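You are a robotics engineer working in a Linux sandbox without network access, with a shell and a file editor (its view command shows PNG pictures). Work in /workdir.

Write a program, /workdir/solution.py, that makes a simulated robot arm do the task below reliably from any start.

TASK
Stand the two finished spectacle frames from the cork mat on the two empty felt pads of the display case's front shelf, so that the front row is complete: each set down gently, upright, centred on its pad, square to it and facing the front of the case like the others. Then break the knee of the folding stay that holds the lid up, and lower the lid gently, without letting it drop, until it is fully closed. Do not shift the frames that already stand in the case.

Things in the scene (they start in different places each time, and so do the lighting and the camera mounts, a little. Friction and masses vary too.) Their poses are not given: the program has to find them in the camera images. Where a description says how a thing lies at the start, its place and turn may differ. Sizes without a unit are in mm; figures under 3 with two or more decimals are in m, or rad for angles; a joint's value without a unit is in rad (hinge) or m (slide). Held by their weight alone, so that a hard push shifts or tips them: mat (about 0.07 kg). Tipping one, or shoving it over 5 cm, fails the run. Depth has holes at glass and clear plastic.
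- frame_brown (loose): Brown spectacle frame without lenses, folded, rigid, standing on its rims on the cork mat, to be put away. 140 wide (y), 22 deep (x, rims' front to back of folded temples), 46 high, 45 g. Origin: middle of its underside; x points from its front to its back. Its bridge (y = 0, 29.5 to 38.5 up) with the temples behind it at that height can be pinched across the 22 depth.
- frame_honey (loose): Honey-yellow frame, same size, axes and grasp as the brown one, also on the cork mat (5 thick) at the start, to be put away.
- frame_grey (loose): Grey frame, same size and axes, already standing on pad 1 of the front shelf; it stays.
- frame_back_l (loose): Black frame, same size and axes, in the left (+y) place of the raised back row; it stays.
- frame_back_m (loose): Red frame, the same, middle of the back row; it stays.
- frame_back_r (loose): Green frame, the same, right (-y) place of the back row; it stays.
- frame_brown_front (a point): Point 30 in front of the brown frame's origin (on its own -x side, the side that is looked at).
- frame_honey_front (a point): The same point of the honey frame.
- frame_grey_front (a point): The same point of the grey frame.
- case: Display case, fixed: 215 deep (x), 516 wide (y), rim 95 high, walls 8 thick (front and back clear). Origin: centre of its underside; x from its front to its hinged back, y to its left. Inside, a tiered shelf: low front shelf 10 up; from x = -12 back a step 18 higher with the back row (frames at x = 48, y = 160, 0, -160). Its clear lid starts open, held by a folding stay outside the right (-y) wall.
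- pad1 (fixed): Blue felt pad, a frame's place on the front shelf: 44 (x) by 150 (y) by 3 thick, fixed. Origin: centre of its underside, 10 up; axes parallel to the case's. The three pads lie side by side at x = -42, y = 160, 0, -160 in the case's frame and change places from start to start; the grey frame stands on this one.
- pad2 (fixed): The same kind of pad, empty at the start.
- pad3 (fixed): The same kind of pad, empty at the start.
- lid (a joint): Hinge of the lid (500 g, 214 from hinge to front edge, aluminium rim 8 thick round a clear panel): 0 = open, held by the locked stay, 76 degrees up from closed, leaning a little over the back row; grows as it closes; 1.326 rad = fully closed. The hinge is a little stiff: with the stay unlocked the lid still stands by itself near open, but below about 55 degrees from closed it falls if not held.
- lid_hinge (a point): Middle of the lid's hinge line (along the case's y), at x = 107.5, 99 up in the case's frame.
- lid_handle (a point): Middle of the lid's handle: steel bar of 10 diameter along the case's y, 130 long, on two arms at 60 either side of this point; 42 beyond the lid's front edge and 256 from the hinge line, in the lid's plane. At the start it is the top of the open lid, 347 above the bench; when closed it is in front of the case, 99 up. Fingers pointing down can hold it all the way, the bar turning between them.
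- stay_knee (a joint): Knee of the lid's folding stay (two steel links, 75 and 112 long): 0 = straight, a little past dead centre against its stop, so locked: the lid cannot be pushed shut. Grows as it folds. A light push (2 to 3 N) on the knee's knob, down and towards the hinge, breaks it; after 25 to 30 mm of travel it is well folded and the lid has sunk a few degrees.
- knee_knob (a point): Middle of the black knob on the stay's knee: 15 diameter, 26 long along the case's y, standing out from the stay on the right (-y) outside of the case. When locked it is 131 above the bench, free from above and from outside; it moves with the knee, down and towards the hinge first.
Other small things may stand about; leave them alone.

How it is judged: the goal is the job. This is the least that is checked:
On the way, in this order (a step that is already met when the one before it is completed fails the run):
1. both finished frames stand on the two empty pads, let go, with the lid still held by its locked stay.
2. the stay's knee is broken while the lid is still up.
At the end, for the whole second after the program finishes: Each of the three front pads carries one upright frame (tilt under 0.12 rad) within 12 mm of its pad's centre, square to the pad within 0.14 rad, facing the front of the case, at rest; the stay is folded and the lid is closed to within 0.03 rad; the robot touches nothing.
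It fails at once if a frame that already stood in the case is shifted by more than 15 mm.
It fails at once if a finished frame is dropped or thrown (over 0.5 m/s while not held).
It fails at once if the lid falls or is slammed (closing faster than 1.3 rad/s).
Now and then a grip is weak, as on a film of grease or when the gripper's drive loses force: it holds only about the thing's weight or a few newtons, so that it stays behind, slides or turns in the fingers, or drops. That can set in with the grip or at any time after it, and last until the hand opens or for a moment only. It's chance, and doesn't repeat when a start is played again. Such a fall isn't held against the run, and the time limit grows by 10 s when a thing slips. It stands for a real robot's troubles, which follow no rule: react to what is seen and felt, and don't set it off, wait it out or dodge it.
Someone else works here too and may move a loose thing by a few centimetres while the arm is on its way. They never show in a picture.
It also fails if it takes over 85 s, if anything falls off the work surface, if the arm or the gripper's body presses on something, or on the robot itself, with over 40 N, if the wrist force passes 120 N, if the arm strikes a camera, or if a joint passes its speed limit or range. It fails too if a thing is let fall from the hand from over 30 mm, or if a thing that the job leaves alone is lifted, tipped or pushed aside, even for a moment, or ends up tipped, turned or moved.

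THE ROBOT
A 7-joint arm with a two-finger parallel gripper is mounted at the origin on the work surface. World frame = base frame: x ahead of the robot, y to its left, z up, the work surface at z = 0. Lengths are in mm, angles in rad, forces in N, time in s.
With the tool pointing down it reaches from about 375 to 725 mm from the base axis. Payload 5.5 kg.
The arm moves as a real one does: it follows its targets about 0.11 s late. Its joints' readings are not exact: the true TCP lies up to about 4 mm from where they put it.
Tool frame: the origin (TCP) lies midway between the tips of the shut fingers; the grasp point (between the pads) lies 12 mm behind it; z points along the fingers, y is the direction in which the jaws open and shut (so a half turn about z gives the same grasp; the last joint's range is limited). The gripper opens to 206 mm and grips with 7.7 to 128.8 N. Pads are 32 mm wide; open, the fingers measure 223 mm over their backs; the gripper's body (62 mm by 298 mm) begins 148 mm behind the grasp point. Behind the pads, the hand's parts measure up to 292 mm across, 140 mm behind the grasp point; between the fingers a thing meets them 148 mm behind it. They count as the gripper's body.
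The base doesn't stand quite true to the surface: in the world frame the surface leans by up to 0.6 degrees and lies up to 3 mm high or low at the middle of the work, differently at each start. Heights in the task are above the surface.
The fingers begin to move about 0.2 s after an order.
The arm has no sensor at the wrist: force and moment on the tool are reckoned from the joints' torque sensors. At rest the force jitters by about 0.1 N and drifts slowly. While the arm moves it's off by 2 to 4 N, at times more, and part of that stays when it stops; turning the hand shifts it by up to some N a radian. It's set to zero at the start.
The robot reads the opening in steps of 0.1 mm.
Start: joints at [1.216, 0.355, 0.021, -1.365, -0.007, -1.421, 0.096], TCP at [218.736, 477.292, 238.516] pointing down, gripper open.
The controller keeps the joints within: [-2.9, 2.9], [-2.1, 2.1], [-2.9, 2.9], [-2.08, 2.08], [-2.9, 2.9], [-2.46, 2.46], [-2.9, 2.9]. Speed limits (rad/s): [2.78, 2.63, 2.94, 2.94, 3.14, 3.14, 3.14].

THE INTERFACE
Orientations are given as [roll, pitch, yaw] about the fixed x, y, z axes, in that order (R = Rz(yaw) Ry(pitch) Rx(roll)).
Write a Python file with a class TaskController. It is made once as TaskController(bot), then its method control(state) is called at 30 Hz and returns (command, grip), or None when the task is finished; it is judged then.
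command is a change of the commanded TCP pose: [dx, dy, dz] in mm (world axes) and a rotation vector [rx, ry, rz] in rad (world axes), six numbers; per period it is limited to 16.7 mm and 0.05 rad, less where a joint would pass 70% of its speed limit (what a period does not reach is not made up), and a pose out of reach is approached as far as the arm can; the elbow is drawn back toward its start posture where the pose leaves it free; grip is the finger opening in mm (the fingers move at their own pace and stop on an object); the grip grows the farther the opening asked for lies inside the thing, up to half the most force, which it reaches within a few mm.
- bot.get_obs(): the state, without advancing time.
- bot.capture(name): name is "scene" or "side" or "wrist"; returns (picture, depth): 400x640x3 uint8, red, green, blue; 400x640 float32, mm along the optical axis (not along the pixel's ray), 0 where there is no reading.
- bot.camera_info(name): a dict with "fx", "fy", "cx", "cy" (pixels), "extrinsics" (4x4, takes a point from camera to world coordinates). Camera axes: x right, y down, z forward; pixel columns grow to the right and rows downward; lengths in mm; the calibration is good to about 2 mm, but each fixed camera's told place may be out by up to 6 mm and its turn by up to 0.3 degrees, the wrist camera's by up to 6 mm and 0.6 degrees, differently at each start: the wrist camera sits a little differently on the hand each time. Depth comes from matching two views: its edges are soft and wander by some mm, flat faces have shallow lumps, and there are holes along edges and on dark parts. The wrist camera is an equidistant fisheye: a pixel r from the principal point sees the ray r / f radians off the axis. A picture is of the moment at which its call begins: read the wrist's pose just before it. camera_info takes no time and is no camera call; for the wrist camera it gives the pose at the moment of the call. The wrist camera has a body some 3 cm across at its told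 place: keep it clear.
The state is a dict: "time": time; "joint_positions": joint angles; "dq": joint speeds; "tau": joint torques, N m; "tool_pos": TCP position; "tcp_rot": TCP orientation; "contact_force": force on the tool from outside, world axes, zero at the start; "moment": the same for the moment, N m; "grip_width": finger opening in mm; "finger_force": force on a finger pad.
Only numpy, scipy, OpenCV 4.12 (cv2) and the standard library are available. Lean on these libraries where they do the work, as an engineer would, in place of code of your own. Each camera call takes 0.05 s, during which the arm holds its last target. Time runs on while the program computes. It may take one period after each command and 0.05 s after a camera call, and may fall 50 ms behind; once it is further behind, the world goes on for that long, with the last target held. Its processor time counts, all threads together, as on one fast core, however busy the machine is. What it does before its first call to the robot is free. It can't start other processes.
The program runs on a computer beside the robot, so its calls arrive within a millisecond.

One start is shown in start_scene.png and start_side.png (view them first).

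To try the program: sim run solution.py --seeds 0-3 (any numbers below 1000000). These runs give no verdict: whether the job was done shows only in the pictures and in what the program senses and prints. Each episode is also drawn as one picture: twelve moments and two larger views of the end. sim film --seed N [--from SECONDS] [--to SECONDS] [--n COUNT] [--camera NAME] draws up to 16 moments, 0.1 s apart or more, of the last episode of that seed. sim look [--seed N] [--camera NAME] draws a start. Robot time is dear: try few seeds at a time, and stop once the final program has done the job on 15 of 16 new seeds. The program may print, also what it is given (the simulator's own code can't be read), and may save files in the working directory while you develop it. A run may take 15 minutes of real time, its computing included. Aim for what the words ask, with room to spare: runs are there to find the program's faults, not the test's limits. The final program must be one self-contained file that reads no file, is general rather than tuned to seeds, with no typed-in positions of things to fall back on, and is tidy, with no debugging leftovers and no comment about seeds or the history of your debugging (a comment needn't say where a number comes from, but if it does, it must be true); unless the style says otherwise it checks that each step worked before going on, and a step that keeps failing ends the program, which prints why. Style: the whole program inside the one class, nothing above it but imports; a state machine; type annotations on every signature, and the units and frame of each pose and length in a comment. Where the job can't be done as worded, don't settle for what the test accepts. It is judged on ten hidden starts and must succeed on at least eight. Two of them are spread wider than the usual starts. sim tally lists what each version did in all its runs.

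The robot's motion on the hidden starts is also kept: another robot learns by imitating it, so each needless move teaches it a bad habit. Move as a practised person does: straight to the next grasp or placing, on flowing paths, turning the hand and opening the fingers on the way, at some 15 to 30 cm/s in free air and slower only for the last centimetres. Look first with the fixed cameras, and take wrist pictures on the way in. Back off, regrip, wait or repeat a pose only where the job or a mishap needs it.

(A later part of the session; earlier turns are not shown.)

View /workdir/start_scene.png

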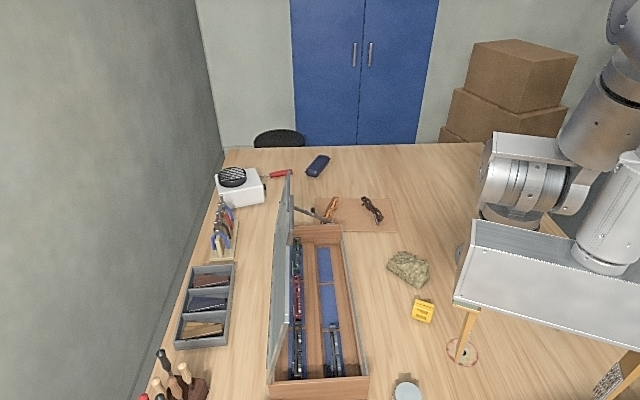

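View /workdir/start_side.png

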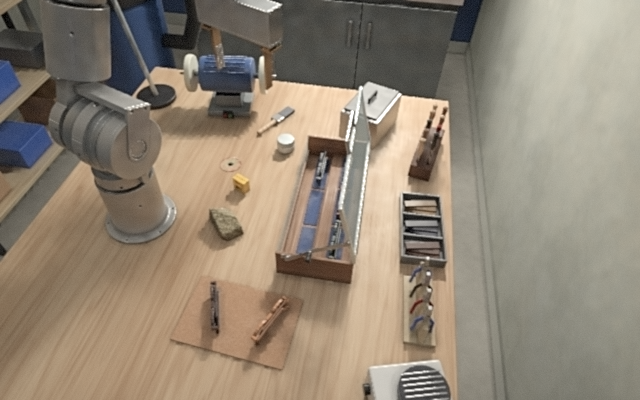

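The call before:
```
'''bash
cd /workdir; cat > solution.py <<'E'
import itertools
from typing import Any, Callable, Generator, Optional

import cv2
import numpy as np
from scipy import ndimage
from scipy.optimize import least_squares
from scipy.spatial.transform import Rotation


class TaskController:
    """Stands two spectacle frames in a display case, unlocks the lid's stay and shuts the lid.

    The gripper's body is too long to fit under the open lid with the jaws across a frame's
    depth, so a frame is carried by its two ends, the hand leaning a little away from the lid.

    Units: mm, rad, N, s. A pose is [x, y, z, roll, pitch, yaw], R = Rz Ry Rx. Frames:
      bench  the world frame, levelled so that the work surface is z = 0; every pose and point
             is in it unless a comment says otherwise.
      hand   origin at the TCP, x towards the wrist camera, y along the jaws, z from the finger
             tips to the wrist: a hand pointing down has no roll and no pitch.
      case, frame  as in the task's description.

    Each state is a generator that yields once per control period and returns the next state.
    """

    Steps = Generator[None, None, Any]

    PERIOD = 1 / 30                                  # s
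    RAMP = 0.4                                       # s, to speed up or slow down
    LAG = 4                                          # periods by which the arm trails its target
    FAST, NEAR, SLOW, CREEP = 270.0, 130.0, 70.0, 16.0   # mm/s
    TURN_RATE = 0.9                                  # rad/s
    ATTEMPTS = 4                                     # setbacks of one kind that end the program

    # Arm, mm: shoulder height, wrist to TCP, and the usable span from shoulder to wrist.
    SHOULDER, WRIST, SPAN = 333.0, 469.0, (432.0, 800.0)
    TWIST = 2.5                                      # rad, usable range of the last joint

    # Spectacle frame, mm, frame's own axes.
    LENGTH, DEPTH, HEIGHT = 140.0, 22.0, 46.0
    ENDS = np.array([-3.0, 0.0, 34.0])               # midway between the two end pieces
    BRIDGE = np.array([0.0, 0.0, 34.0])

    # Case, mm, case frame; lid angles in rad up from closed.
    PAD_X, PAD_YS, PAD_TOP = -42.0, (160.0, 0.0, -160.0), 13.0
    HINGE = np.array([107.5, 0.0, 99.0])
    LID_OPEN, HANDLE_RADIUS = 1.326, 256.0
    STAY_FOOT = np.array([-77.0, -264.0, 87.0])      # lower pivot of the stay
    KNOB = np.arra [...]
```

View /workdir/a.png

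```text
   fit [586.08 174.12   0.1    0.     0.    -0.01]
   fit [583.22 173.24  -0.12   0.     0.    -0.02]
Traceback (most recent call last):
  File "/workdir/off.py", line 17, in <module>
    t=time.process_time();c.control(b.get_obs());print(k,c.state,round(time.process_time()-t,2),c.case,c.empty,len(c.clutter),c._pose(c.wrist_fix))
                          ~~~~~~~~~^^^^^^^^^^^^^
  File "/workdir/solution.py", line 86, in control
    next(self.steps)
    ~~~~^^^^^^^^^^^^
  File "/workdir/solution.py", line 130, in _survey
    self._note_loose_things([view[0] for view in views])
    ~~~~~~~~~~~~~~~~~~~~~~~^^^^^^^^^^^^^^^^^^^^^^^^^^^^^
  File "/workdir/solution.py", line 733, in _note_loose_things
    for pose in self._frame_like(points):
                ~~~~~~~~~~~~~~~~^^^^^^^^
  File "/workdir/solution.py", line 768, in _frame_like
    pose, length, width = self._footprint(blob[blob[:, 2] > top - 18.0])
                          ~~~~~~~~~~~~~~~^^^^^^^^^^^^^^^^^^^^^^^^^^^^^^^
  File "/workdir/solution.py", line 758, in _footprint
    centre, (a, b), degrees = cv2.minAreaRect(np.float32(points[:, :2]))
                              ~~~~~~~~~~~~~~~^^^^^^^^^^^^^^^^^^^^^^^^^^^
cv2.error: OpenCV(4.12.0) /io/opencv/modules/imgproc/src/convhull.cpp:143: error: (-215:Assertion failed) total >= 0 && (depth == CV_32F || depth == CV_32S) in function 'convexHull'
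```

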